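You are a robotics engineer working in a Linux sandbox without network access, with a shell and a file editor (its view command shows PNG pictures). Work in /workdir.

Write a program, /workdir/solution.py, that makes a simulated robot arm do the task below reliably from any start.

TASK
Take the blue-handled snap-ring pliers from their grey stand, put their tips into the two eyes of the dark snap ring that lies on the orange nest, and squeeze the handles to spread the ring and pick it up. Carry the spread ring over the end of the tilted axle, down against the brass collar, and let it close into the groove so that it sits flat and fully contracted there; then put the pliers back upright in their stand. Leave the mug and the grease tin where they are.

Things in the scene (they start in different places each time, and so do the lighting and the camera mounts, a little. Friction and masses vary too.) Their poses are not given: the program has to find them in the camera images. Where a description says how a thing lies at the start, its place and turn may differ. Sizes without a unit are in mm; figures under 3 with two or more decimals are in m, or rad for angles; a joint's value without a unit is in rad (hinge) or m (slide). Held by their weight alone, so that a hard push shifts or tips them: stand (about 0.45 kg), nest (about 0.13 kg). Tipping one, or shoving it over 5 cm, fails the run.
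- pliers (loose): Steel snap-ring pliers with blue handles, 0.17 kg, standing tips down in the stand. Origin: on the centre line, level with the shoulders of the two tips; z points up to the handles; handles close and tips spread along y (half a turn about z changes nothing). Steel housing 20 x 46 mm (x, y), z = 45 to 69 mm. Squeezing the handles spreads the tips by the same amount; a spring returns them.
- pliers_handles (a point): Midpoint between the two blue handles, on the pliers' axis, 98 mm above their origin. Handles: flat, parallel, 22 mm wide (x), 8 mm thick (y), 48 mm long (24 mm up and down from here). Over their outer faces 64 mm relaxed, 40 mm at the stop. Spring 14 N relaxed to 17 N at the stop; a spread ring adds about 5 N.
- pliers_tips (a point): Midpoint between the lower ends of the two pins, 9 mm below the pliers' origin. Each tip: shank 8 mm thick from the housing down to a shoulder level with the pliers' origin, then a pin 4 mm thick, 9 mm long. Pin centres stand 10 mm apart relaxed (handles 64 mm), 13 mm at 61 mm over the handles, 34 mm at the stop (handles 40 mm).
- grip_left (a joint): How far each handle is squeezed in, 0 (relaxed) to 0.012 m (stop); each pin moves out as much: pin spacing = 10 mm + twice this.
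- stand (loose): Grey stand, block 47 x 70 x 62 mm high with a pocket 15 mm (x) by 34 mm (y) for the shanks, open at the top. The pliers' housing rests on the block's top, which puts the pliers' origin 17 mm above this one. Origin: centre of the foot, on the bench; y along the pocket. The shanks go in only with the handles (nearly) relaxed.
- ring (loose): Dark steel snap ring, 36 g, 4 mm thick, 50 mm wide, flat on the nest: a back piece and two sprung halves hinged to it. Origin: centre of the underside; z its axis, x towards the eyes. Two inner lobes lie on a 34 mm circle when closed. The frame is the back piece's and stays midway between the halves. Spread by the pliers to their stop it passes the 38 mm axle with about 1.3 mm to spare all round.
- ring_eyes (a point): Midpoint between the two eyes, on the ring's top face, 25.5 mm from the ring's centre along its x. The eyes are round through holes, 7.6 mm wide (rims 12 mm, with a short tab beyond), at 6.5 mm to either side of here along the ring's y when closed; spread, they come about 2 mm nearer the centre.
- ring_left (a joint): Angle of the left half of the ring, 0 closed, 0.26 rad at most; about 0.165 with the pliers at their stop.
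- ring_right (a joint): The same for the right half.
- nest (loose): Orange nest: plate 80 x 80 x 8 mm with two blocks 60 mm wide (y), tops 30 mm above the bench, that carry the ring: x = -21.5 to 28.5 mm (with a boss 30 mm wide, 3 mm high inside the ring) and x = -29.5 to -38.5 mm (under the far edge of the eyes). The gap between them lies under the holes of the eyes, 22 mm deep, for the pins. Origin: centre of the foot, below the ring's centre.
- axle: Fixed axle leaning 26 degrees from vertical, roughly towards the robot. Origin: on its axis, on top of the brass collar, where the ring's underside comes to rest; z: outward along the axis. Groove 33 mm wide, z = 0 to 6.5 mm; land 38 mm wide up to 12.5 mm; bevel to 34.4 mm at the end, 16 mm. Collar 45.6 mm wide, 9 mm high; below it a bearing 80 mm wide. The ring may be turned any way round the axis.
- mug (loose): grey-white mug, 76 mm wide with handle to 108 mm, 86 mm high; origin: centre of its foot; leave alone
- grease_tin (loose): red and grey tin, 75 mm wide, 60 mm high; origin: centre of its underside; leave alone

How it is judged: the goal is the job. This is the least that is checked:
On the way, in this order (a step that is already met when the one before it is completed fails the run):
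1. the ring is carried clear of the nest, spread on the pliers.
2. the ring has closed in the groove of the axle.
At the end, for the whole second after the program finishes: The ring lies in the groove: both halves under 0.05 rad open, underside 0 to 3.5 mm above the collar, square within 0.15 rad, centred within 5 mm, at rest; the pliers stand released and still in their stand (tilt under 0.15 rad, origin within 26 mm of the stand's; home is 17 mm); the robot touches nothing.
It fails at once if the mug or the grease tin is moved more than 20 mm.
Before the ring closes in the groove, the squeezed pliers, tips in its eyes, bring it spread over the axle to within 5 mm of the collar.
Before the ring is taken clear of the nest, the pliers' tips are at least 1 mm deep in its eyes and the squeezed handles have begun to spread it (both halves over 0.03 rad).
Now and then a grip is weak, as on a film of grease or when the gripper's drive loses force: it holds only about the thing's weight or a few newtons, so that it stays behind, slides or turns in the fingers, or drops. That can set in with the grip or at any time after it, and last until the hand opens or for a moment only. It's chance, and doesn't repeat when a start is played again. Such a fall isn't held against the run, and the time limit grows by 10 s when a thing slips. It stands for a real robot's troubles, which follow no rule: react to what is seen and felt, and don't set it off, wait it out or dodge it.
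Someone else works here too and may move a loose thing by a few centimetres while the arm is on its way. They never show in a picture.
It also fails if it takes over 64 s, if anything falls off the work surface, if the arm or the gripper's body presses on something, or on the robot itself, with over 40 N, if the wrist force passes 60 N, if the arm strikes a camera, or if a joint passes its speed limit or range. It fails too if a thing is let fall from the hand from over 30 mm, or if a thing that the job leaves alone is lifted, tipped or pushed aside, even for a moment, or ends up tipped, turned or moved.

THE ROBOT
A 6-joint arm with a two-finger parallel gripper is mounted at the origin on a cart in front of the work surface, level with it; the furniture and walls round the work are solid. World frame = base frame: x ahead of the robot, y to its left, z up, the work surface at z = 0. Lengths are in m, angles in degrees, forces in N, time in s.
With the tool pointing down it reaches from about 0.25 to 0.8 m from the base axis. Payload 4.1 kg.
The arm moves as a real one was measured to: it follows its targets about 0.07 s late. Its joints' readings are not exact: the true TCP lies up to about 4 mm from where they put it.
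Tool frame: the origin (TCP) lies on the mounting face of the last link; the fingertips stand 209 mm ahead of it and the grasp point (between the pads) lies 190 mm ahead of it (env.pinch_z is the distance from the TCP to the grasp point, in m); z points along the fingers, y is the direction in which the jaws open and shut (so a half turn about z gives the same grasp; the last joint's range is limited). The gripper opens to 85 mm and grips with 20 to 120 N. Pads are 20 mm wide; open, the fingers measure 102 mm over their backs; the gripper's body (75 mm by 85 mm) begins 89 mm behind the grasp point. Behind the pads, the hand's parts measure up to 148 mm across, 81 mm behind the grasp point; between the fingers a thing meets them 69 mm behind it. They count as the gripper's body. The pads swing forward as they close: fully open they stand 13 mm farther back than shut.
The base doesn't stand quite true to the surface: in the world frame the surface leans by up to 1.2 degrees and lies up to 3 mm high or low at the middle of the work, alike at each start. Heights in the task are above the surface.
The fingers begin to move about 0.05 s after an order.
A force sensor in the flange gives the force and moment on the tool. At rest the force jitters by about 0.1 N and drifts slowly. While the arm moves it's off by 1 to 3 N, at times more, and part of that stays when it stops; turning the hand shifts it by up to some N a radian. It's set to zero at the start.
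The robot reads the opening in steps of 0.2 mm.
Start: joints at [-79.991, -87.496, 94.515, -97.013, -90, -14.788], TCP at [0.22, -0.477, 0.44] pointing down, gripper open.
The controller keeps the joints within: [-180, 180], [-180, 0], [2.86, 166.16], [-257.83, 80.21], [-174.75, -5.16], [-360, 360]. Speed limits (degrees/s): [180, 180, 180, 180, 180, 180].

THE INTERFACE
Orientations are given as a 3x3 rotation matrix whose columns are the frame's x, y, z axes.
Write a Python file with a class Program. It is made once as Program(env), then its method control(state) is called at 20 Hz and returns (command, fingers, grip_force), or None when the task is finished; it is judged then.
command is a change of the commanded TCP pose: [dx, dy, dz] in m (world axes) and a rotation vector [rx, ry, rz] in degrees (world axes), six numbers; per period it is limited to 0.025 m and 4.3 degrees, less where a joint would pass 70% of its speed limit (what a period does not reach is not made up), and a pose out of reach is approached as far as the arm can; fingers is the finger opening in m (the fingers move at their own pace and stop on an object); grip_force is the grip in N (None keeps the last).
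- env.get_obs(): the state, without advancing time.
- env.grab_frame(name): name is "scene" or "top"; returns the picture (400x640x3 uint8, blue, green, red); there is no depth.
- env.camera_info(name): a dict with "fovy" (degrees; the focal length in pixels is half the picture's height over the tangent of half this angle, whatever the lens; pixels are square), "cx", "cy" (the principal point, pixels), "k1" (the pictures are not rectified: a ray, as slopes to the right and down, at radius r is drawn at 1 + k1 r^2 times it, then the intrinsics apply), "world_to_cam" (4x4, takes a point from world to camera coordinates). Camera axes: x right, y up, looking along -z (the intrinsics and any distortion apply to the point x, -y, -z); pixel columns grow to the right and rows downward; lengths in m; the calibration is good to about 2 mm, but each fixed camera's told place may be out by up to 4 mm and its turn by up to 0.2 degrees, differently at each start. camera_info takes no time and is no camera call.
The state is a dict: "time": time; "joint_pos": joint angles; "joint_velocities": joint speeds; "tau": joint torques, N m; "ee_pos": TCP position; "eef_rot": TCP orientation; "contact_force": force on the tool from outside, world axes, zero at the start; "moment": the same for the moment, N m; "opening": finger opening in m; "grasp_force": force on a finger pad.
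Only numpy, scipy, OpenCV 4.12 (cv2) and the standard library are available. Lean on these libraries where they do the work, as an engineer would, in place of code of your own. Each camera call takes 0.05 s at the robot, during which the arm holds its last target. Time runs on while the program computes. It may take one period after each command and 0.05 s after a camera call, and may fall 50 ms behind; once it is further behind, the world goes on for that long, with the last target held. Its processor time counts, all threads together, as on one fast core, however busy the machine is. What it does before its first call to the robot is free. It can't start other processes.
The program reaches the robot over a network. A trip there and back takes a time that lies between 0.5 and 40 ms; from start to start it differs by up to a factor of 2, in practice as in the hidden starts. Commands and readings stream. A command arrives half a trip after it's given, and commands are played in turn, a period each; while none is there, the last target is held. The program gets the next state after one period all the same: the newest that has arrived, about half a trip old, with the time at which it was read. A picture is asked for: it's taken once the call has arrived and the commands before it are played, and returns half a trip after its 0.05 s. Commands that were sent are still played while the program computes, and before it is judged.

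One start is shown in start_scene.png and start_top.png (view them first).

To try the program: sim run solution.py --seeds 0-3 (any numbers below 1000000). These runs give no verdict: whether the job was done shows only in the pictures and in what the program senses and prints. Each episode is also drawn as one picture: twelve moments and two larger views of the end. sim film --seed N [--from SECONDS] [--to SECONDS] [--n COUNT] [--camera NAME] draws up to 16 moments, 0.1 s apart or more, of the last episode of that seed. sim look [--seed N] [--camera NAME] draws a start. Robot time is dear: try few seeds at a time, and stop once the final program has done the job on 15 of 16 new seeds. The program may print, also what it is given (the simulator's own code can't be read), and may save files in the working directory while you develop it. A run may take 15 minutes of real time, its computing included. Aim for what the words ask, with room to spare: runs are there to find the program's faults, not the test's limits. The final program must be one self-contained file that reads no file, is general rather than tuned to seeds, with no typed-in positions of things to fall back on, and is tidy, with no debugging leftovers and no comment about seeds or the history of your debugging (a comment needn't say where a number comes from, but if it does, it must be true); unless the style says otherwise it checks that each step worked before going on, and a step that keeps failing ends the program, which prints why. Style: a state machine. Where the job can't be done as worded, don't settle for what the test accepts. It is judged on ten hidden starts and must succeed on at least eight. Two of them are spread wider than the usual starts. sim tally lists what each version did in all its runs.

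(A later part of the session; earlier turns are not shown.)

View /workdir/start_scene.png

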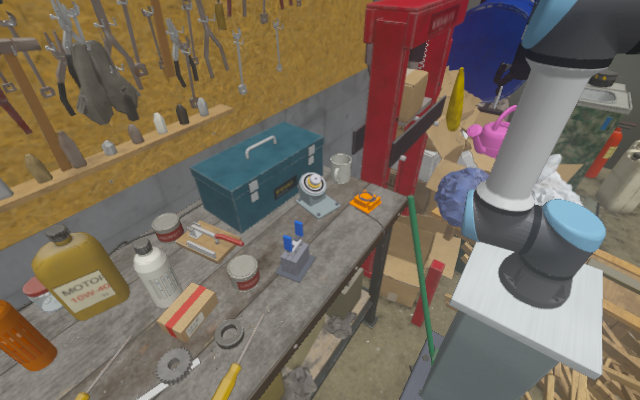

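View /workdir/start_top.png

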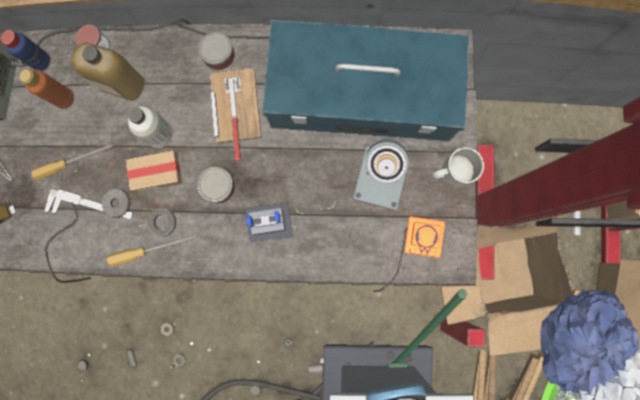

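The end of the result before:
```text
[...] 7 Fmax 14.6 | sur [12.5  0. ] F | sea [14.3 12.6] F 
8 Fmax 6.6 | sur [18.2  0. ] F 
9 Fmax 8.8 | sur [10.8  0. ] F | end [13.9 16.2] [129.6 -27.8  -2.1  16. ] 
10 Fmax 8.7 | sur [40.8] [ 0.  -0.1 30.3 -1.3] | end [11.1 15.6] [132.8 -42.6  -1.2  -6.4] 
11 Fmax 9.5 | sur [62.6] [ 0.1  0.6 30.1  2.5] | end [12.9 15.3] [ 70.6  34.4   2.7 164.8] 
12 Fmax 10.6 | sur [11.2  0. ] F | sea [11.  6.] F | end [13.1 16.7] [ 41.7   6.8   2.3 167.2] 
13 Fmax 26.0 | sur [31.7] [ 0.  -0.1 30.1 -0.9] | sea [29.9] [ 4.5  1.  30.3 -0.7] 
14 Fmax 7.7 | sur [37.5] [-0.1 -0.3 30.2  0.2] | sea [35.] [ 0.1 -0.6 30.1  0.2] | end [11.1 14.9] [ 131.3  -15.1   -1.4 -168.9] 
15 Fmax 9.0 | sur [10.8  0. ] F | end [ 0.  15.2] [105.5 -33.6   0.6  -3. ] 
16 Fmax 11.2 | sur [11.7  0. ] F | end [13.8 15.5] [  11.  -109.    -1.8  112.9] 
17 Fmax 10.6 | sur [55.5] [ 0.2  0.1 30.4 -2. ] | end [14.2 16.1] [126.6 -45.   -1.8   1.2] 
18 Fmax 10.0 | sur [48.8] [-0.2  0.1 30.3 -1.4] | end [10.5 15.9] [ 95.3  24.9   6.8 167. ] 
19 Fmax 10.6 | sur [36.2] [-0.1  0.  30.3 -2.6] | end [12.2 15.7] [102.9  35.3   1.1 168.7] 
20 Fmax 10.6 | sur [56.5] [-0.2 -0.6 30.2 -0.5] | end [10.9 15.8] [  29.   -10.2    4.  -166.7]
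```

```bash
cd /workdir && python3 - <<'E'
from ed import *
edit('''def dull(colour):
    return -orange(colour)''','''def thin_and_dark(colour):
    return cv2.morphologyEx(colour[..., 2].copy(), cv2.MORPH_BLACKHAT, np.ones((5, 5)))''',
'''            found = self.find("ring", ["top"], dull, RING_PROBES, 20, self.belief["nest"] @ shift(z=NEST_HEIGHT),
                              (6, 6), [0], twist=180, step=3)''','''            found = self.find("ring", ["top"], thin_and_dark, RING_PROBES, 35,
                              self.belief["nest"] @ shift(z=NEST_HEIGHT), (6, 6), [0], twist=180, step=3)''')
E
python3 t11.py
```

```text
0 Fmax 12.4 | sur [49.4] [-0.   0.4 30.2 -2.2] | end [ 4.2 15.6] [117.   32.3   3.5 164.4] 
1 Fmax 9.0 | sur [68.1] [ 0.2 -0.2 30.3  1. ] | end [ 3.3 17.3] [ -16.   -40.8    1.6 -165.1] 
2 Fmax 3.9 | sur [62.] [ 0.   0.7 30.4 -0.4] | sea [60.6] [ 0.   0.7 30.4 -0.5] | end [60.5] [-0.   0.7 30.4 -0.4] 
3 Fmax 6.7 | sur [50.5] [ 0.1 -0.2 30.3 -2.3] 
4 Fmax 7.5 | sur [77.7] [ 0.1 -0.  30.1  1. ] | end [ 4.1 16.2] [127.5 -12.1  -1.1 -15.5] 
5 Fmax 10.5 | sur [82.] [ 0.1 -0.  30.2  0.3] | end [ 6.5 16.2] [ 59.  -24.7  11.9 170.4] 
6 Fmax 10.2 | sur [78.7] [ 0.2  0.  30.3  0.6] | end [ 8.3 16.2] [111.3 -24.7   5.1 176.9] 
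7 Fmax 14.6 | sur [84.4] [ 0.2 -0.1 30.1 -0.9] | sea [81.7] [-2.7  0.1 30.1  1. ] 
8 Fmax 6.6 | sur [80.6] [ 0.1  0.  30.2  1.8] 
9 Fmax 8.8 | sur [80.1] [ 0.1  0.2 30.3 -1.2] | end [ 8.9 16.2] [129.6 -27.8  -2.1  16. ] 
10 Fmax 8.7 | sur [47.8] [ 0.  -0.1 30.3 -1.3] | end [ 1.3 15.6] [132.8 -42.6  -1.2  -6.4] 
11 Fmax 9.5 | sur [74.5] [ 0.1  0.6 30.1  2.5] | end [ 9.9 15.3] [ 70.6  34.4   2.7 164.8] 
12 Fmax 10.6 | sur [75.3] [-0.2 -0.2 30.2  0.8] | sea [75.3] [-0.2 -0.2 30.2  0.7] | end [ 3.6 16.7] [ 41.7   6.8   2.3 167.2] 
13 Fmax 26.0 | sur [73.8] [ 0.  -0.1 30.1 -0.9] | sea [74.7] [ 4.6  0.9 30.3 -0.7] 
14 Fmax 7.7 | sur [72.2] [-0.1 -0.3 30.2  0.2] | sea [69.9] [ 0.1 -0.6 30.1  0.2] | end [ 5.3 14.9] [ 131.3  -15.1   -1.4 -168.9] 
15 Fmax 9.0 | sur [69.4] [-0.  -0.  30.3 -1.1] | end [13.4 15.2] [105.5 -33.6   0.6  -3. ] 
16 Fmax 11.2 | sur [60.6] [-0.1 -0.1 30.2  1.9] | end [ 3.9 15.5] [  11.  -109.    -1.8  112.9] 
17 Fmax 10.6 | sur [87.9] [ 0.2  0.1 30.4 -2. ] | end [13.5 16.1] [126.6 -45.   -1.8   1.2] 
18 Fmax 10.0 | sur [69.4] [-0.2  0.1 30.3 -1.4] | end [ 2.8 15.9] [ 95.3  24.9   6.8 167. ] 
19 Fmax 10.6 | sur [70.9] [-0.1  0.  30.3 -2.6] | end [ 3.8 15.7] [102.9  35.3   1.1 168.7] 
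20 Fmax 10.6 | sur [75.1] [-0.2 -0.6 30.2 -0.4] | end [10.6 15.8] [  29.   -10.2    4.  -166.7]
```

```bash
cd /workdir && grep -n "thin_and_dark, RING_PROBES" solution.py && sed -i 's/thin_and_dark, RING_PROBES, 35,/thin_and_dark, RING_PROBES, 30,/' solution.py && python3 mk.py "{8:('ringdrop','inspect_ring',22,12,59.9),13:('ringdrop','inspect_ring',1,12,59.9),11:('ringdrop','inspect_ring',14,14,62)}" && python3 go.py 8,11,13 x_f.py; for s in 8 11 13; do python3 show.py $s b; done
```

```text
842:            found = self.find("ring", ["top"], thin_and_dark, RING_PROBES, 35,
seed 8: ran (57.87 s, 5.28 s of it while the program computed)
  peaks (forces smoothed over 0.04 s; joint_speed as a share of its limit): {'wrist_N': 7.9, 'joint_speed': 0.55}
    Done: the ring is in the groove and the pliers are back in their stand
seed 11: stopped at 64.00 s: out of time (64.0 s, 5.49 s of it while the program computed)
  peaks (forces smoothed over 0.04 s; joint_speed as a share of its limit): {'wrist_N': 11.35, 'joint_speed': 0.54}
seed 13: ran (57.11 s, 5.12 s of it while the program computed)
  peaks (forces smoothed over 0.04 s; joint_speed as a share of its limit): {'wrist_N': 6.89, 'joint_speed': 0.55}
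    Done: the ring is in the groove and the pliers are back in their stand
seed 8 drawn, picture: /workdir/pics/film_59_8.png
seed 11 drawn, picture: /workdir/pics/film_59_11.png
seed 13 drawn, picture: /workdir/pics/film_59_13.png
3 run
8 : survey@0.0 approach_pliers@0.7 reach_for_pliers@4.1 take_pliers@5.2 inspect_pliers@7.2 approach_ring@8.8 enter_eyes@11.2 (T 26.32 0.02 3.4) spread_ring@14.0 inspect_ring@15.2 <<INJECT ringdrop>> <<watch_ring False>> search_bench@17.0 park_pliers@20.3 (T 0.08 0.08 17.04) let_go@27.0 reach_for_pliers@28.8 take_pliers@30.1 inspect_pliers@32.0 approach_ring@33.6 enter_eyes@36.2 (T 26.34 -0. 8.87) spread_ring@38.2 inspect_ring@39.4 seat_ring@42.5 (T 2.19 -0.03 -4.87) release_ring@46.5 park_pliers@49.4 (T 0.05 0.1 16.77) let_go@54.6 
    56.4 END bench [550.   160.     2.8   -0.94   0.32  -0.  ] joints [ 0.05  0.03  0.06  0.08  0.08 -0.  ] mount [25.63 29.11 -0.03]
11 : survey@0.0 approach_pliers@0.7 reach_for_pliers@3.9 take_pliers@5.1 inspect_pliers@7.0 approach_ring@8.7 enter_eyes@11.0 (T 26.36 0.01 4.13) spread_ring@13.7 inspect_ring@14.9 <<INJECT ringdrop>> GATEDfit#19 <<watch_ring False>> search_bench@16.8 park_pliers@20.6 (T 0.03 0.11 17.22) let_go@27.1 reach_for_pliers@28.8 take_pliers@30.0 inspect_pliers@32.0 approach_ring@33.6 enter_eyes@36.1 (T 26.28 0.04 9.04) spread_ring@38.1 inspect_ring@39.3 GATEDfit#34 return_ring@41.0 (T -174.77 195.76 38.56) leave_ring@47.0 search_bench@49.3 park_pliers@51.7 (T -0. 0.1 17.23) let_go@58.0 reach_for_pliers@59.8 take_pliers@61.1 inspect_pliers@63.0
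13 : survey@0.0 approach_pliers@0.7 reach_for_pliers@3.6 take_pliers@4.8 inspect_pliers@6.8 approach_ring@8.4 enter_eyes@10.7 (T 26.44 0.08 4.13) spread_ring@13.4 inspect_ring@14.6 <<INJECT ringdrop>> <<watch_ring False>> search_bench@16.2 park_pliers@19.9 (T 0.07 0.05 17.18) let_go@25.9 reach_for_pliers@27.7 take_pliers@28.9 inspect_pliers@30.8 approach_ring@32.5 enter_eyes@34.9 (T 26.3 0.04 8.6) spread_ring@37.1 inspect_ring@38.3 seat_ring@41.7 (T 2.09 0.16 -4.94) release_ring@45.6 park_pliers@48.5 (T 0.02 0.05 17.07) let_go@53.8 
    55.6 END bench [550.   160.01   3.63  -0.95   0.23   0.  ] joints [0.06 0.   0.04 0.05 0.04 0.02] mount [89.98 42.18  0.35]
```

```bash
cd /workdir && for s in 8 11 13; do python3 show.py $s t | cut -c1-190 | awk '$1>37 && $1<47' | grep -v search; echo; done;  python3 show.py 11 i 32 36; cp pics/z.png pics/z2.png; python3 ends.py 8 13
```

View /workdir/pics/z.png

View /workdir/pics/z2.png

```text
 38.2   ADV True [26.34 -0.    8.87 -0.   -0.    0.  ] | [-0.13] -> [-0.02] 
 38.2 STATE spread_ring grip[  0.61  -0.04 -94.66   0.02  -0.12   0.  ] hang[-0.61  0.03 -4.83 -0.   -2.45 -0.02]
 39.4 STATE inspect_ring grip[  0.61  -0.04 -94.66   0.02  -0.12   0.  ] hang[ 0.   0.  -9.2  0.   0.   0. ]
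 40.6    fit#32 top [-0.11  0.04 -0.1   0.   -0.  ] sd [0.17 0.25 0.07 0.08 0.17] mis [5.33] 0.02s -> [ 0.08 -0.04  0.05  0.   -0.  ] 
 40.6    fit#33 scn [ 0.09  0.32 -0.36 -0.41 -0.5 ] sd [0.17 0.16 0.15 0.16 0.16] mis [5.86] 0.04s -> [-0.15 -0.34  0.23  0.22  0.41] 
 40.6   = watch_pliers 0 0.65s
 40.6    fit#34 top [-0.62  0.74 -0.93] sd [0.09 0.13 0.53] mis [5.65] 0.01s -> [ 0.08 -0.05  0.02] 
 40.6    fit#35 scn [-0.39 -0.43 -3.28] sd [1.08 0.8  2.48] mis [7.51] 0.01s -> [0.36 0.27 3.12] 
 40.6   = watch_ring True 0.37s
 42.5 STATE seat_ring grip[  0.74  -0.11 -94.97   0.01  -0.22   0.02] hang[-0.3  -0.24 -9.64  0.01 -1.61  0.15]
 42.5    fit#36 top [-0.21  0.57 -0.12 -0.1  -0.13] sd [0.25 0.29 0.08 0.09 0.18] mis [6.48] 0.02s -> [ 0.18 -0.51  0.08  0.07  0.11] 
 42.5    fit#37 scn [ 0.37  0.26 -0.28 -0.47  0.09] sd [0.23 0.21 0.21 0.19 0.27] mis [6.31] 0.03s -> [-0.37 -0.25  0.22  0.32 -0.08] 
 42.5   = watch_pliers 0 0.69s
 46.5   ADV True [ 2.19 -0.03 -4.87 -0.    0.    0.  ]
 46.5 STATE release_ring grip[  0.85  -0.15 -95.18   0.02  -0.21   0.02] hang[-0.33 -0.22 -9.6   0.01 -1.59  0.14]

 38.1   ADV True [26.28  0.04  9.04 -0.    0.    0.  ] | [0.04] -> [0.] 
 38.1 STATE spread_ring grip[  0.46  -0.06 -94.47   0.03  -0.18  -0.  ] hang[-0.07  0.04 -4.07 -0.    0.23 -0.03]
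 39.3 STATE inspect_ring grip[  0.46  -0.06 -94.47   0.03  -0.18  -0.  ] hang[ 0.   0.  -9.2  0.   0.   0. ]
 41.0    fit#32 top [-0.34 -0.51 -0.08 -0.   -0.18] sd [0.2  0.38 0.11 0.13 0.31] mis [8.33] 0.03s -> [0.27 0.43 0.03 0.01 0.15] 
 41.0    fit#33 scn [ 0.01 -0.6  -0.08 -0.03 -0.16] sd [0.31 0.44 0.17 0.18 0.21] mis [9.28] 0.03s -> [-0.01  0.55  0.06  0.03  0.13] 
 41.0   = watch_pliers 0 0.70s
 41.0    fit#34 top [  2.84   1.72 -12.38] sd [0.11 0.14 1.17] mis [6.52] 0.02s -> [-2.84 -1.72 12.38] GATED
 41.0    fit#35 scn [ 0.74  0.23 -1.81] sd [0.32 0.28 1.03] mis [9.01] 0.02s -> [-0.26 -0.24  0.82] 
 41.0   = watch_ring True 0.61s
 41.0 STATE return_ring grip[  0.47  -0.02 -94.45   0.08  -0.29  -0.03] hang[  2.88   0.35  -9.93   0.02 -23.46  -0.22]
 43.8    fit#36 scn [ 0.21  0.04 -0.08 -0.27  0.07] sd [0.12 0.16 0.13 0.17 0.23] mis [9.04] 0.02s -> [-0.21 -0.09  0.07  0.15 -0.06] 
 43.8   = watch_pliers 0 0.30s
 43.8    fit#37 scn [0.12 0.01 0.16] sd [0.09 0.07 0.2 ] mis [5.38] 0.01s -> [-0.07 -0.01 -0.1 ] 
 43.8   = follow 0 0.02s

 37.1   ADV True [26.3   0.04  8.6   0.    0.    0.  ] | [-0.4] -> [-0.09] 
 37.1 STATE spread_ring grip[  0.52  -0.06 -94.6    0.03  -0.07   0.  ] hang[-0.2   0.45 -4.42 -0.02 -5.45 -0.29]
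 38.3 STATE inspect_ring grip[  0.52  -0.06 -94.6    0.03  -0.07   0.  ] hang[ 0.   0.  -9.2  0.   0.   0. ]
 39.9    fit#33 top [-0.15 -0.38 -0.03 -0.2  -0.3 ] sd [0.15 0.3  0.09 0.09 0.2 ] mis [5.63] 0.03s -> [0.13 0.31 0.   0.1  0.25] 
 39.9    fit#34 scn [ 0.91  0.15 -0.25 -0.53 -0.27] sd [0.25 0.32 0.18 0.17 0.22] mis [5.93] 0.04s -> [-0.87 -0.17  0.22  0.35  0.24] 
 39.9   = watch_pliers 0 0.72s
 39.9    fit#35 top [0.87 0.52 1.95] sd [0.1  0.13 0.59] mis [6.59] 0.02s -> [-0.15 -0.15 -0.57] 
 39.9    fit#36 scn [ 1.32 -1.54  2.1 ] sd [0.8  1.21 5.71] mis [24.24] 0.01s -> [-1.27  1.41 -2.16] 
 39.9   = watch_ring True 0.22s
 41.7 STATE seat_ring grip[  0.63  -0.05 -94.87   0.09  -0.11  -0.04] hang[-0.46  0.43 -9.79 -0.02  1.91 -0.27]
 41.7    fit#37 top [-0.28  0.9  -0.18  0.07  0.13] sd [0.21 0.37 0.09 0.07 0.12] mis [4.64] 0.03s -> [ 0.23 -0.79  0.11 -0.03 -0.11] 
 41.7    fit#38 scn [ 0.97  0.39  0.06  0.05 -0.36] sd [0.17 0.28 0.12 0.13 0.15] mis [6.16] 0.02s -> [-0.92 -0.37 -0.04 -0.03  0.3 ] 
 41.7   = watch_pliers 0 0.63s
 45.6   ADV True [ 2.09  0.16 -4.94  0.   -0.    0.  ]
 45.6 STATE release_ring grip[  0.74  -0.07 -94.83   0.1   -0.18  -0.05] hang[-0.47  0.45 -9.82 -0.03  1.93 -0.29]
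```

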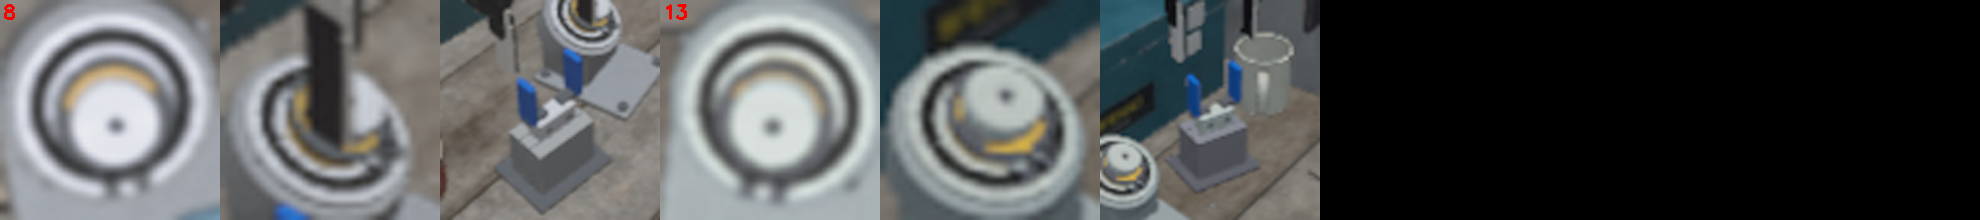

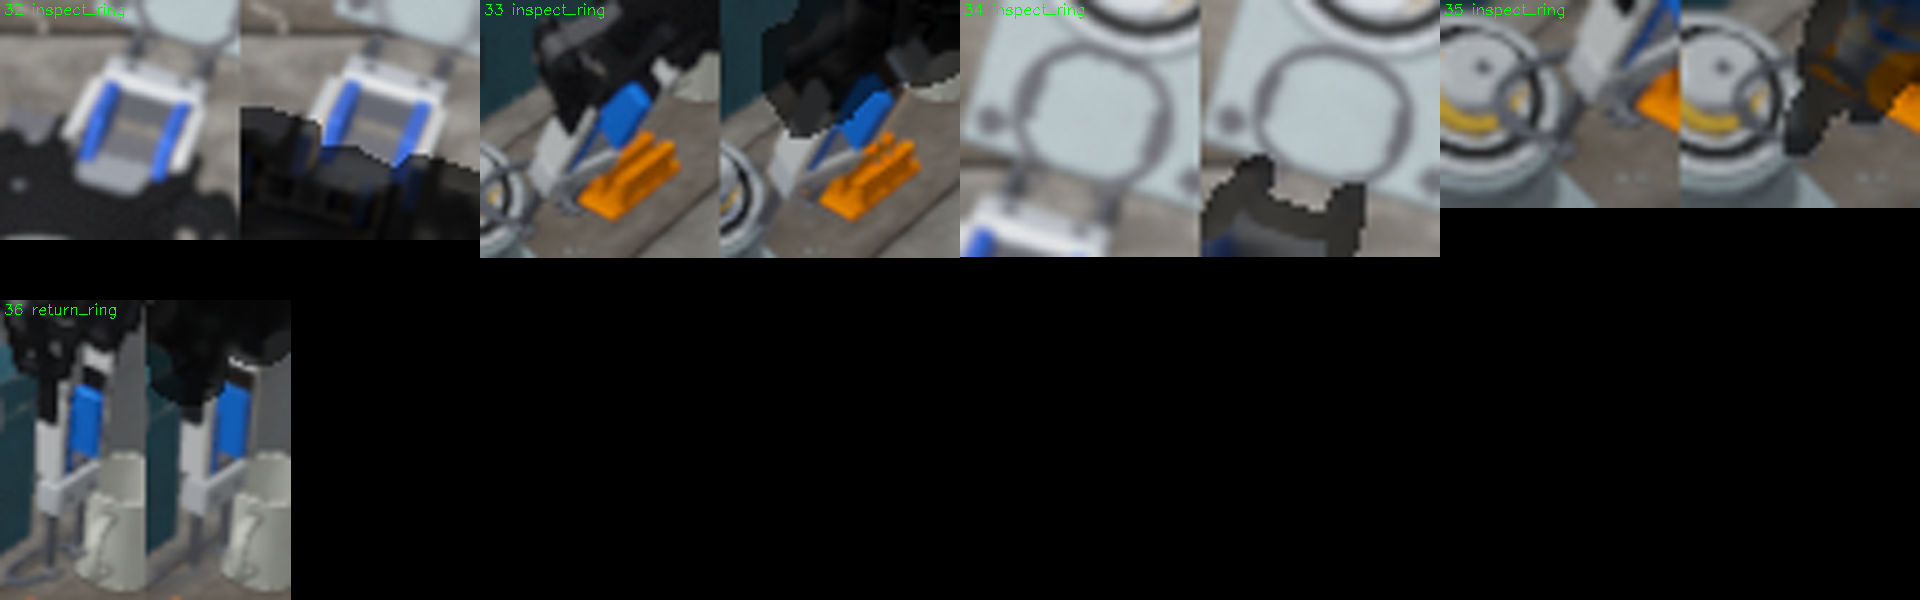

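```bash
cd /workdir && python3 - <<'E'
import re,ast
s=open('solution.py').read();t=ast.parse(s)
names={n.name for n in ast.walk(t) if isinstance(n,(ast.FunctionDef,ast.ClassDef))}|{n.id for n in ast.walk(t) if isinstance(n,ast.Name)}|{n.attr for n in ast.walk(t) if isinstance(n,ast.Attribute) and isinstance(n.ctx,ast.Store)}
import builtins
print([n for n in names if len(re.findall(r'\b'+n+r'\b',s))<2 and not hasattr(builtins,n)])
print(max(map(len,s.splitlines())),re.findall(r'(?i)seed|debug|open\(|pickle',s))
E
sed -n 244,252p solution.py; sim run solution.py --seeds 100-107
```

```text
['__getitem__', 'control']
119 []
    return Shape(parts + [box("hand", 17, (-20, 20), (-40, 40), (85, 120)),
                          disc("hand", 17, 39, (115, 220), sides=12),
                          disc("hand", 17, 48, (220, 350), sides=12)])


AXLE_ON_MOUNT = shift(z=88) @ turn(Y, 26 * DEG)
BEARING_FACE = AXLE_ON_MOUNT @ shift(z=-8.7)
MOUNT = Shape([box("plate", 0, (-41, 75), (-49.3, 49.3), (5, 10)),
               *(disc("bolt", 1, 5.9, (10, 13.6), shift(x, y), 8) for x in (-33, 67) for y in (-40, 40)),
seed 100: ran (34.25 s, 3.03 s of it while the program computed)
  peaks (forces smoothed over 0.04 s; joint_speed as a share of its limit): {'wrist_N': 8.73, 'joint_speed': 0.54}
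  printed:
    Done: the ring is in the groove and the pliers are back in their stand
seed 101: ran (32.46 s, 2.58 s of it while the program computed)
  peaks (forces smoothed over 0.04 s; joint_speed as a share of its limit): {'wrist_N': 9.96, 'joint_speed': 0.54}
  printed:
    Done: the ring is in the groove and the pliers are back in their stand
seed 102: ran (32.33 s, 2.61 s of it while the program computed)
  peaks (forces smoothed over 0.04 s; joint_speed as a share of its limit): {'wrist_N': 8.42, 'joint_speed': 0.55}
  printed:
    Done: the ring is in the groove and the pliers are back in their stand
seed 103: ran (57.23 s, 2.35 s of it while the program computed)
  peaks (forces smoothed over 0.04 s; joint_speed as a share of its limit): {'wrist_N': 4.69, 'joint_speed': 0.53}
  printed:
    Stopped in enter_eyes: the pins do not find the eyes
seed 104: ran (33.87 s, 2.86 s of it while the program computed)
  peaks (forces smoothed over 0.04 s; joint_speed as a share of its limit): {'wrist_N': 9.26, 'joint_speed': 0.56}
  printed:
    Done: the ring is in the groove and the pliers are back in their stand
seed 105: ran (32.52 s, 2.54 s of it while the program computed)
  peaks (forces smoothed over 0.04 s; joint_speed as a share of its limit): {'wrist_N': 7.85, 'joint_speed': 0.52}
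  printed:
    Done: the ring is in the groove and the pliers are back in their stand
seed 106: ran (33.87 s, 2.74 s of it while the program computed)
  peaks (forces smoothed over 0.04 s; joint_speed as a share of its limit): {'wrist_N': 5.93, 'joint_speed': 0.52}
  printed:
    Done: the ring is in the groove and the pliers are back in their stand
seed 107: ran (33.09 s, 2.67 s of it while the program computed)
  peaks (forces smoothed over 0.04 s; joint_speed as a share of its limit): {'wrist_N': 6.44, 'joint_speed': 0.54}
  printed:
    Done: the ring is in the groove and the pliers are back in their stand
seed 100 drawn, picture: /workdir/pics/film_67_100.png
seed 101 drawn, picture: /workdir/pics/film_67_101.png
seed 102 drawn, picture: /workdir/pics/film_67_102.png
seed 103 drawn, picture: /workdir/pics/film_67_103.png
seed 104 drawn, picture: /workdir/pics/film_67_104.png
seed 105 drawn, picture: /workdir/pics/film_67_105.png
seed 106 drawn, picture: /workdir/pics/film_67_106.png
seed 107 drawn, picture: /workdir/pics/film_67_107.png
8 run
```

```bash
cd /workdir && python3 go.py 103; python3 show.py 103 t | cut -c1-190 | head -60; python3 show.py 103 i 0 19
```

View /workdir/pics/film_67_103.png

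View /workdir/pics/z.png

```text
seed 103: ran (57.53 s, 2.6 s of it while the program computed)
  peaks (forces smoothed over 0.04 s; joint_speed as a share of its limit): {'wrist_N': 4.81, 'joint_speed': 0.53}
    Stopped in enter_eyes: the pins do not find the eyes
seed 103 drawn, picture: /workdir/pics/film_68_103.png
1 run
  0.0 STATE survey
  0.0    search 63.2 [-72.  48.   0.] 160 0.08s
  0.0    search 75.0 [-72.  46.   0.] 169 0.01s
  0.0    search 69.0 [ -24. -240.    0.] 180 0.06s
  0.0    search 76.7 [ -18. -248.    0.] 171 0.01s
  0.0    search 198.5 [84. 90.  0.] 180 0.06s
  0.0    search 253.6 [86. 90.  0.] -168 0.01s
  0.0    fit#0 top [-3.81  2.12 -0.4 ] sd [0.61 0.47 0.81] mis [21.47] 0.02s
  0.0    fit#1 top [-4.68  1.95 -0.33] sd [0.51 0.35 0.62] mis [19.84] 0.02s
  0.0    fit#2 top [-3.55  1.56 -0.53] sd [0.62 0.45 0.84] mis [21.18] 0.02s
  0.0    fit#3 top [-5.99  2.29 -0.74] sd [0.55 0.44 0.71] mis [18.36] 0.02s
  0.0    fit#4 top [-1.14  1.9   0.03 -1.13  2.43  0.07] sd [0.07 0.05 0.08 0.07 0.07 0.12] mis [4.94] 0.03s -> [ 0.    0.    0.   -0.   -0.01 -0.  ] 
  0.0    fit#5 top [ 0.35 -0.12  0.16] sd [0.03 0.03 0.05] mis [4.32] 0.04s -> [-0.  0. -0.] 
  0.0    fit#6 top [ -9.04   2.29  -0.34 -12.4    2.08  -3.  ] sd [0.27 0.28 0.39 1.1  0.93 2.88] mis [19.66] 0.05s -> [-0.2  -0.04 -0.06  2.29  0.13  2.2 ] 
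  0.0    fit#7 scn [3.96 1.11 0.1  4.18 1.32 0.14] sd [0.1  0.07 0.19 0.07 0.07 0.18] mis [5.89] 0.04s -> [ 0.03  0.05 -0.06 -0.03 -0.06 -0.08] 
  0.0    fit#8 scn [0.87 0.15 0.31] sd [0.06 0.06 0.15] mis [8.63] 0.04s -> [-0.13 -0.01 -0.19] 
  0.0    fit#9 scn [-0.01  0.08  0.53  1.2   0.29  2.98] sd [0.67 0.42 1.62 2.69 1.37 8.63] mis [28.87] 0.03s -> [ 0.06 -0.   -0.49 -1.12 -0.2  -2.84] 
  0.7 STATE approach_pliers
  3.8 STATE reach_for_pliers
  3.8    search 90.1 [-71.66  42.9   -0.  ] 169 0.00s
  3.8    search 90.1 [-71.66  42.9   -0.  ] 169 0.00s
  3.8    fit#10 scn [-0.09 -0.2   0.09  0.03  0.11  0.  ] sd [0.09 0.07 0.19 0.07 0.07 0.17] mis [5.41] 0.03s -> [ 0.06  0.13 -0.06 -0.03 -0.1   0.01] 
  3.8   = follow 0 0.06s
  3.8    fit#11 scn [-0.   -2.52] sd [0.09 0.17] mis [8.] 0.02s -> [0.02 0.21] 
  5.0 STATE take_pliers -> [ 0. -0.] 
  7.0    fit#12 scn [-0.14  0.02 -1.07 -0.77 -0.18] sd [0.09 0.19 0.1  0.09 0.17] mis [7.61] 0.04s -> [-0.04 -0.08  0.03  0.06  0.11] 
  7.0   = watch_pliers 0 0.28s
  7.0 STATE inspect_pliers grip[ -1.24  -0.04 -96.66   0.02  -0.11   0.  ]
  8.6    fit#13 top [-1.    0.52 -1.21 -0.09  0.09] sd [0.06 0.18 0.06 0.07 0.16] mis [5.59] 0.04s -> [-0.02 -0.28  0.1   0.01 -0.05] 
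  8.6    fit#14 scn [ 0.44 -0.01  0.48 -0.37 -0.31] sd [0.26 0.22 0.35 0.23 0.18] mis [7.73] 0.03s -> [-0.28 -0.19 -0.29  0.06  0.25] 
  8.6   = watch_pliers 0 0.55s
  8.6 STATE approach_ring grip[ -0.82  -0.1  -96.5    0.05  -0.14   0.  ]
 12.4    fit#15 scn [ 0.33 -0.13  0.7   0.07 -0.13] sd [0.13 0.24 0.14 0.11 0.31] mis [8.37] 0.02s -> [ 0.16  0.06 -0.1  -0.04  0.12] 
 12.4   = watch_pliers 0 0.23s
 12.4    search 102.3 [ -15.51 -245.25    0.  ] 80 0.00s
 12.4    search 103.2 [ -17.51 -247.25    0.  ] 80 0.00s
 12.4    fit#16 scn [-0.35 -0.02  0.61  1.58 -0.38  0.96] sd [0.68 0.43 1.66 2.77 1.42 8.42] mis [28.33] 0.03s -> [ 0.29  0.01 -0.56 -1.59  0.36 -0.82] 
 12.4   = follow 0 0.05s
 12.4 STATE enter_eyes grip[ -1.04  -0.1  -96.4    0.05  -0.17   0.  ]
 14.4   ADV True [26.28  0.03  8.9   0.    0.    0.  ]
 16.2   ADV True [28.32  0.06  8.8   0.01  0.    0.  ]
 17.9   ADV True [24.4   0.06  8.9   0.   -0.    0.  ]
 19.7   ADV True [27.31  1.79  8.87  0.    0.    0.  ]
 20.2 STATE approach_ring grip[ -1.04  -0.1  -96.4    0.05  -0.17   0.  ]
 20.9    fit#17 scn [-0.11 -0.05  0.19  0.11 -0.1 ] sd [0.13 0.26 0.13 0.11 0.31] mis [8.51] 0.02s -> [ 0.14  0.05 -0.1  -0.05  0.08] 
 20.9   = watch_pliers 0 0.21s
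 20.9    search 102.2 [ -15.42 -245.18    0.  ] 81 0.00s
 20.9    search 103.5 [ -17.42 -247.18    0.  ] 81 0.00s
 20.9    fit#18 scn [-0.23  0.07  0.56  1.68 -0.08  1.6 ] sd [0.69 0.43 1.67 2.57 1.4  8.22] mis [28.54] 0.03s -> [ 0.22 -0.05 -0.51 -1.62  0.1  -1.44] 
 20.9   = follow 0 0.06s
 20.9 STATE enter_eyes grip[ -1.12  -0.09 -96.33   0.05  -0.2    0.  ]
 22.9   ADV True [25.28 -1.71  8.91  0.    0.    0.  ]
 24.6   ADV True [25.33  1.79  8.91  0.    0.    0.  ]
 26.4   ADV True [27.32 -1.67  8.88  0.    0.    0.  ]
 29.0   ADV False [30.33  0.16  0.35  0.02 -0.    0.  ]
 29.6 STATE approach_ring grip[ -1.12  -0.09 -96.33   0.05  -0.2    0.  ]
 30.2    fit#19 scn [-0.12 -0.04  0.07  0.06 -0.19] sd [0.13 0.25 0.14 0.12 0.3 ] mis [8.49] 0.02s -> [ 0.12  0.03 -0.03 -0.03  0.15] 
 30.2   = watch_pliers 0 0.23s
 30.2    search 102.1 [ -15.4  -245.15    0.  ] 81 0.00s
 30.2    search 103.5 [ -17.4  -245.15    0.  ] 81 0.01s
```

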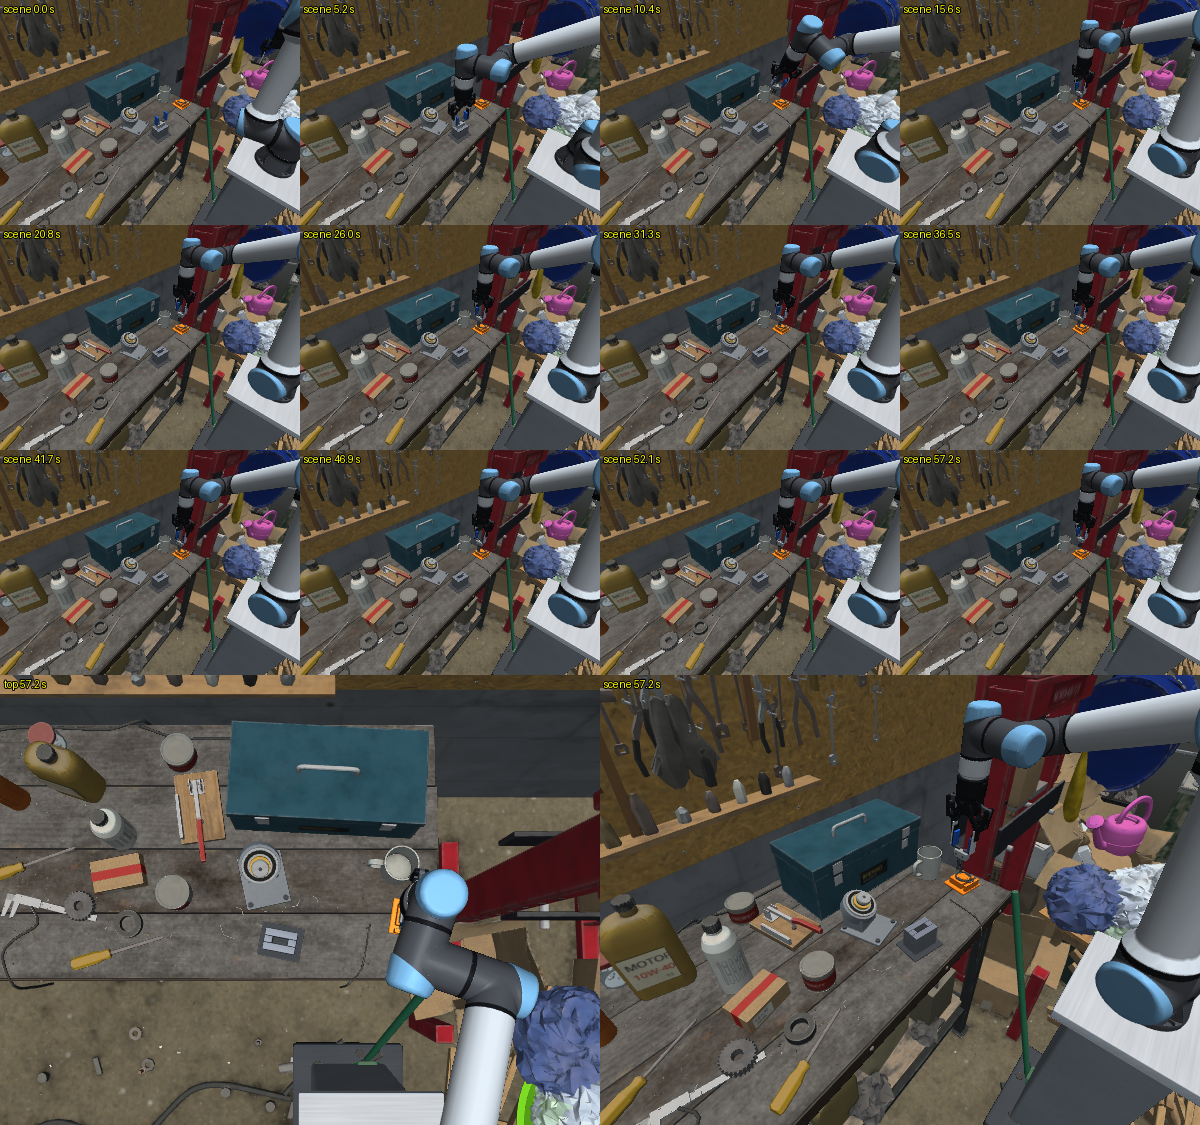

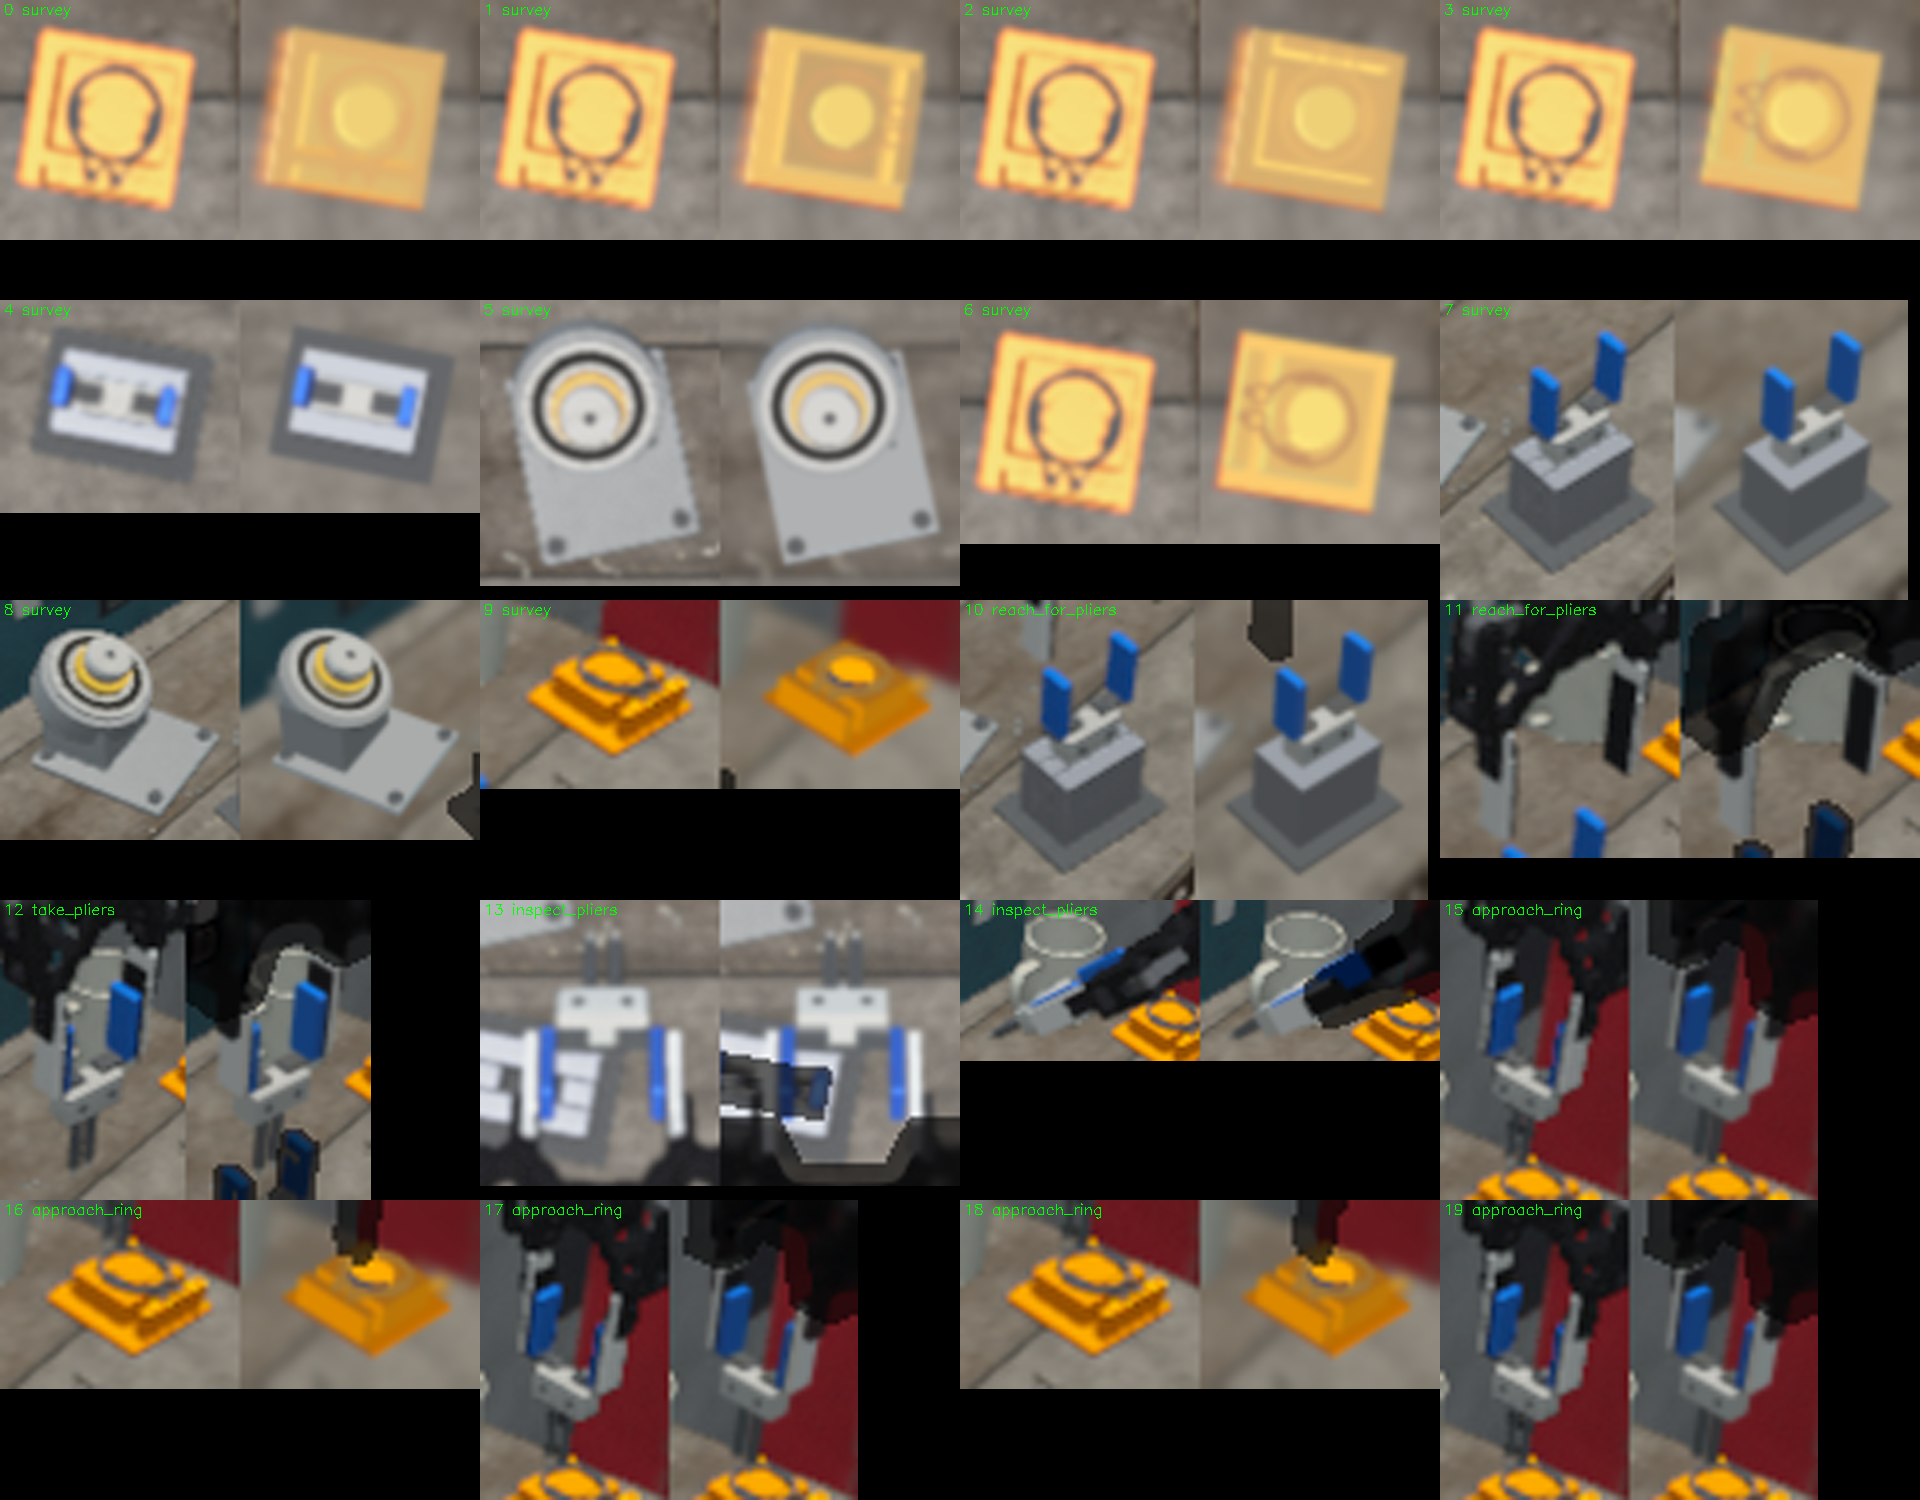

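```bash
cd /workdir && python3 - <<'E'
from ed import *
edit('''    blue, green, red = np.moveaxis(colour, -1, 0)
    return np.minimum(green - blue, red - green).clip(0, 70)''','''    """Overexposed, orange turns yellow; so a red that is near its limit counts for more."""
    b, g, r = np.moveaxis(colour, -1, 0)
    return np.minimum(g - b, r - g + 2 * (r - 225).clip(0)).clip(0, 70)''',
'''        self.place_stand(stand)
''','''        nest[:2, 3] = self.find_ring_on(nest)[:2, 3]
        self.place_stand(stand)
''',
'''            found = self.find("ring", ["top"], thin_and_dark, RING_PROBES, 30,
                              self.belief["nest"] @ shift(z=NEST_HEIGHT), (6, 6), [0], twist=180, step=3)
''','''            found = self.find_ring_on(self.belief["nest"])
''',
'''    def survey(self):
        """Find''','''    def find_ring_on(self, nest):
        return self.find("ring", ["top"], thin_and_dark, RING_PROBES, 30, nest @ shift(z=NEST_HEIGHT),
                         (9, 9), [0], twist=180, step=3)

    def survey(self):
        """Find''')
E
cat > t12.py <<'E'
import pickle,glob,numpy as np
from solution import *
np.set_printoptions(precision=0,suppress=True,linewidth=200)
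class Env:
    pinch_z=.1897
    def __init__(s,L,g): s.L=L;s.p=L['pics'][0];s.g=g
    def get_obs(s): return s.p[1]
    def camera_info(s,n): return s.L['info'][n]
    def grab_frame(s,n): return (s.p[2][n]*s.g).clip(0,255).astype(np.uint8)
for f in sorted(glob.glob('data/r*.pkl')):
    L=pickle.load(open(f,'rb'));print(f[6:-4],end=' ')
    for g in(1.,.75,1.2):
        e=Env(L,g);w=World(e,Arm(e));sc=[];R=[];se=w.search;l=w.learn
        w.search=lambda *a:(r:=se(*a),sc.append(r))[0]
        w.learn=lambda s,gate=np.inf:(R.append(s.misfit),l(s,gate))[1]
        try:w.survey()
        except Failure as x:print('|',x,np.array([s[0] for s in sc[1::2]]),end=' ');continue
        P=[w.belief[k] for k in('stand','nest','mount')]
        if g==1:P0=P
        print('|',np.array([s[0] for s in sc[1::2]]),'err',np.array([separation(s[1],p) for s,p in zip(sc[1::2],P)]),'mis %.0f d %.1f'%(max(R),max(map(separation,P,P0))),end=' ')
    print()
E
python3 t12.py
```

```text
0 | [ 82. 108. 266.  49.] err [3. 5. 5.] mis 9 d 0.0 | [ 69.  71. 199.  37.] err [3. 5. 5.] mis 7 d 0.1 | cannot see the ring [ 85. 106. 305.  21.] 
0a | [ 82. 108. 266.  49.] err [3. 5. 5.] mis 9 d 0.0 | [ 69.  71. 199.  37.] err [3. 5. 5.] mis 7 d 0.1 | cannot see the ring [ 85. 106. 305.  21.] 
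1 | [ 83. 111. 234.  67.] err [1. 4. 2.] mis 10 d 0.0 | [ 69.  91. 175.  50.] err [1. 4. 2.] mis 7 d 0.1 | [ 88. 113. 281.  39.] err [1. 4. 2.] mis 12 d 0.2 
10 | [ 88. 110. 237.  48.] err [5. 2. 1.] mis 9 d 0.0 | [ 73.  85. 178.  36.] err [5. 2. 1.] mis 7 d 0.2 | cannot see the ring [ 92. 112. 277.  19.] 
103 | [ 75. 102. 254.  78.] err [2. 3. 5.] mis 11 d 0.0 | [ 63.  63. 190.  58.] err [3. 4. 5.] mis 8 d 0.2 | [ 80.  98. 303.  52.] err [2. 4. 5.] mis 13 d 0.3 
11 | [ 97. 107. 261.  75.] err [4. 3. 3.] mis 8 d 0.0 | [ 93.  89. 196.  56.] err [4. 3. 2.] mis 6 d 0.3 | [ 97. 110. 308.  60.] err [4. 3. 2.] mis 9 d 0.2 
12 | [ 86. 108. 269.  72.] err [3. 4. 2.] mis 12 d 0.0 | [ 74.  68. 202.  54.] err [3. 4. 2.] mis 9 d 0.1 | [ 92. 104. 306.  47.] err [3. 4. 2.] mis 14 d 0.1 
13 | [ 71. 105. 259.  72.] err [6. 5. 5.] mis 9 d 0.0 | [ 59.  79. 194.  54.] err [6. 4. 5.] mis 6 d 0.2 | [ 77. 106. 292.  47.] err [6. 6. 5.] mis 11 d 0.3 
14 | [ 89. 111. 275.  72.] err [2. 1. 2.] mis 9 d 0.0 | [ 75.  81. 206.  54.] err [2. 1. 2.] mis 7 d 0.2 | [ 95. 113. 304.  45.] err [2. 1. 2.] mis 11 d 0.1 
15 | [ 86.  97. 246.  69.] err [ 1. 82.  4.] mis 11 d 0.0 | [ 75.  57. 185.  52.] err [ 3. 82.  4.] mis 8 d 0.2 | [ 87.  96. 280.  41.] err [ 1. 82.  4.] mis 14 d 0.2 
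16 | [ 68. 103. 264.  59.] err [5. 4. 5.] mis 12 d 0.0 | [ 55.  68. 198.  45.] err [5. 5. 5.] mis 9 d 0.1 | [ 71. 100. 286.  31.] err [7. 4. 5.] mis 15 d 0.2 
17 | [ 85.  92. 226.  86.] err [2. 5. 3.] mis 9 d 0.0 | [ 69.  79. 169.  64.] err [2. 4. 3.] mis 7 d 0.1 | [ 89.  97. 271.  72.] err [2. 5. 3.] mis 11 d 0.2 
18 | [ 88.  99. 244.  70.] err [1. 3. 2.] mis 10 d 0.0 | [ 73.  78. 183.  52.] err [2. 3. 1.] mis 7 d 0.1 | [ 91. 101. 287.  41.] err [1. 3. 2.] mis 12 d 0.3 
19 | [ 82. 101. 239.  70.] err [3. 4. 4.] mis 9 d 0.0 | [ 68.  77. 179.  52.] err [2. 4. 4.] mis 6 d 0.1 | [ 87. 102. 282.  43.] err [3. 4. 4.] mis 10 d 0.1 
1a | [ 83. 111. 234.  67.] err [1. 4. 2.] mis 10 d 0.0 | [ 69.  91. 175.  50.] err [1. 4. 2.] mis 7 d 0.1 | [ 88. 113. 281.  39.] err [1. 4. 2.] mis 12 d 0.2 
2 | [ 79. 106. 278.  61.] err [5. 4. 5.] mis 9 d 0.0 | [ 74.  80. 208.  46.] err [5. 4. 4.] mis 7 d 0.2 | [ 81. 106. 308.  33.] err [5. 4. 4.] mis 10 d 0.2 
20 | [ 97. 108. 245.  76.] err [3. 3. 2.] mis 9 d 0.0 | [ 85.  88. 184.  57.] err [3. 3. 2.] mis 7 d 0.1 | [ 98. 111. 283.  66.] err [3. 3. 3.] mis 10 d 0.1 
2a | [ 79. 106. 278.  61.] err [5. 4. 5.] mis 9 d 0.0 | [ 74.  80. 208.  46.] err [5. 4. 4.] mis 7 d 0.2 | [ 81. 106. 308.  33.] err [5. 4. 4.] mis 10 d 0.2 
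3 | [ 79. 113. 250.  49.] err [4. 3. 4.] mis 10 d 0.0 | [ 64.  78. 188.  36.] err [6. 3. 3.] mis 8 d 0.3 | cannot see the ring [ 87. 110. 298.  21.] 
4 | [ 81. 110. 265.  77.] err [3. 3. 1.] mis 10 d 0.0 | [ 65.  78. 199.  58.] err [3. 3. 1.] mis 7 d 0.1 | [ 90. 107. 317.  54.] err [3. 3. 1.] mis 12 d 0.2 
5 | [ 90. 110. 246.  80.] err [2. 3. 2.] mis 13 d 0.0 | [ 79.  73. 185.  59.] err [2. 3. 2.] mis 9 d 0.3 | [ 96. 106. 294.  58.] err [2. 1. 2.] mis 16 d 0.4 
6 | [ 81.  98. 233.  77.] err [1. 6. 3.] mis 11 d 0.0 | [ 68.  70. 175.  57.] err [1. 6. 3.] mis 8 d 0.1 | [ 88.  99. 279.  57.] err [1. 6. 3.] mis 13 d 0.1 
7 | [ 89. 113. 249.  83.] err [6. 1. 3.] mis 18 d 0.0 | [ 77.  66. 187.  62.] err [6. 3. 3.] mis 13 d 0.2 | [ 92. 108. 296.  56.] err [6. 1. 3.] mis 21 d 0.2 
8 | [ 82. 113. 261.  80.] err [1. 2. 2.] mis 11 d 0.0 | [ 68.  80. 196.  60.] err [1. 2. 1.] mis 8 d 0.2 | [ 89. 111. 285.  53.] err [1. 3. 2.] mis 13 d 0.5 
9 | [ 81. 100. 256.  79.] err [2. 5. 4.] mis 12 d 0.0 | [ 67.  64. 192.  59.] err [2. 6. 4.] mis 9 d 0.2 | [ 85.  98. 301.  59.] err [2. 6. 5.] mis 14 d 0.2 
cal | [ 79. 106. 278.  61.] err [5. 4. 5.] mis 9 d 0.0 | [ 74.  80. 208.  46.] err [5. 4. 4.] mis 7 d 0.2 | [ 81. 106. 308.  33.] err [5. 4. 4.] mis 10 d 0.2 
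x 
Traceback (most recent call last):
  File "/workdir/t12.py", line 13, in <module>
    e=Env(L,g);w=World(e,Arm(e));sc=[];R=[];se=w.search;l=w.learn
  File "/workdir/t12.py", line 6, in __init__
    def __init__(s,L,g): s.L=L;s.p=L['pics'][0];s.g=g
                                   ~^^^^^^^^
KeyError: 'pics'
```

```bash
cd /workdir && python3 - <<'E'
from ed import *
edit('''        nest[:2, 3] = self.find_ring_on(nest)[:2, 3]
''','',
'''    def find_ring_on(self, nest):
        return self.find("ring", ["top"], thin_and_dark, RING_PROBES, 30, nest @ shift(z=NEST_HEIGHT),
                         (9, 9), [0], twist=180, step=3)

''','',
'''            found = self.find_ring_on(self.belief["nest"])
''','''            found = self.find("ring", ["top"], thin_and_dark, RING_PROBES, 25,
                              self.belief["nest"] @ shift(z=NEST_HEIGHT), (6, 6), [0], twist=180, step=3)
''')
E
cat > t13.py <<'E'
exec(open('t12.py').read().split('for f in')[0])
rng=np.random.default_rng(0);res={}
for seed in [*range(21),103]:
    L=pickle.load(open(f'data/r{seed}.pkl','rb'))
    for g in(1.,1.2):
        e=Env(L,g);w=World(e,Arm(e));w.survey();T=w.belief['nest']
        w=World(e,Arm(e));w.photograph(*VIEWS)
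        for r in(4,8):
            a=rng.uniform(0,6.3);S=T@shift(r*np.cos(a),r*np.sin(a))@turn(Z,rng.normal()*.04)
            for bl in((1.,),(2,1.),(3,1.5,.7)):
                m=[]
                for i in range(4):
                    w.place_nest(S@turn(Z,i*np.pi/2));m.append([w.sight(v,[Body(NEST_WITH_RING,w.nest,20,[Z])],blurs=bl).misfit for v in VIEWS])
                m=np.array(m)
                for n,c in(('top',m[:,0]),('both',m.sum(1))):res.setdefault((r,bl,n),[]).append(c[0]/c[1:].min())
for k,v in res.items():print(k,'med %.2f max %.2f wrong %d/%d'%(np.median(v),max(v),sum(np.array(v)>1),len(v)))
E
python3 t13.py
```

```text
(4, (1.0,), 'top') med 0.57 max 0.80 wrong 0/44
(4, (1.0,), 'both') med 0.42 max 0.63 wrong 0/44
(4, (2, 1.0), 'top') med 0.56 max 0.78 wrong 0/44
(4, (2, 1.0), 'both') med 0.41 max 0.60 wrong 0/44
(4, (3, 1.5, 0.7), 'top') med 0.58 max 0.78 wrong 0/44
(4, (3, 1.5, 0.7), 'both') med 0.42 max 0.57 wrong 0/44
(8, (1.0,), 'top') med 0.71 max 1.25 wrong 8/44
(8, (1.0,), 'both') med 0.69 max 1.17 wrong 2/44
(8, (2, 1.0), 'top') med 0.56 max 0.79 wrong 0/44
(8, (2, 1.0), 'both') med 0.43 max 0.94 wrong 0/44
(8, (3, 1.5, 0.7), 'top') med 0.58 max 0.78 wrong 0/44
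(8, (3, 1.5, 0.7), 'both') med 0.44 max 1.04 wrong 1/44
```

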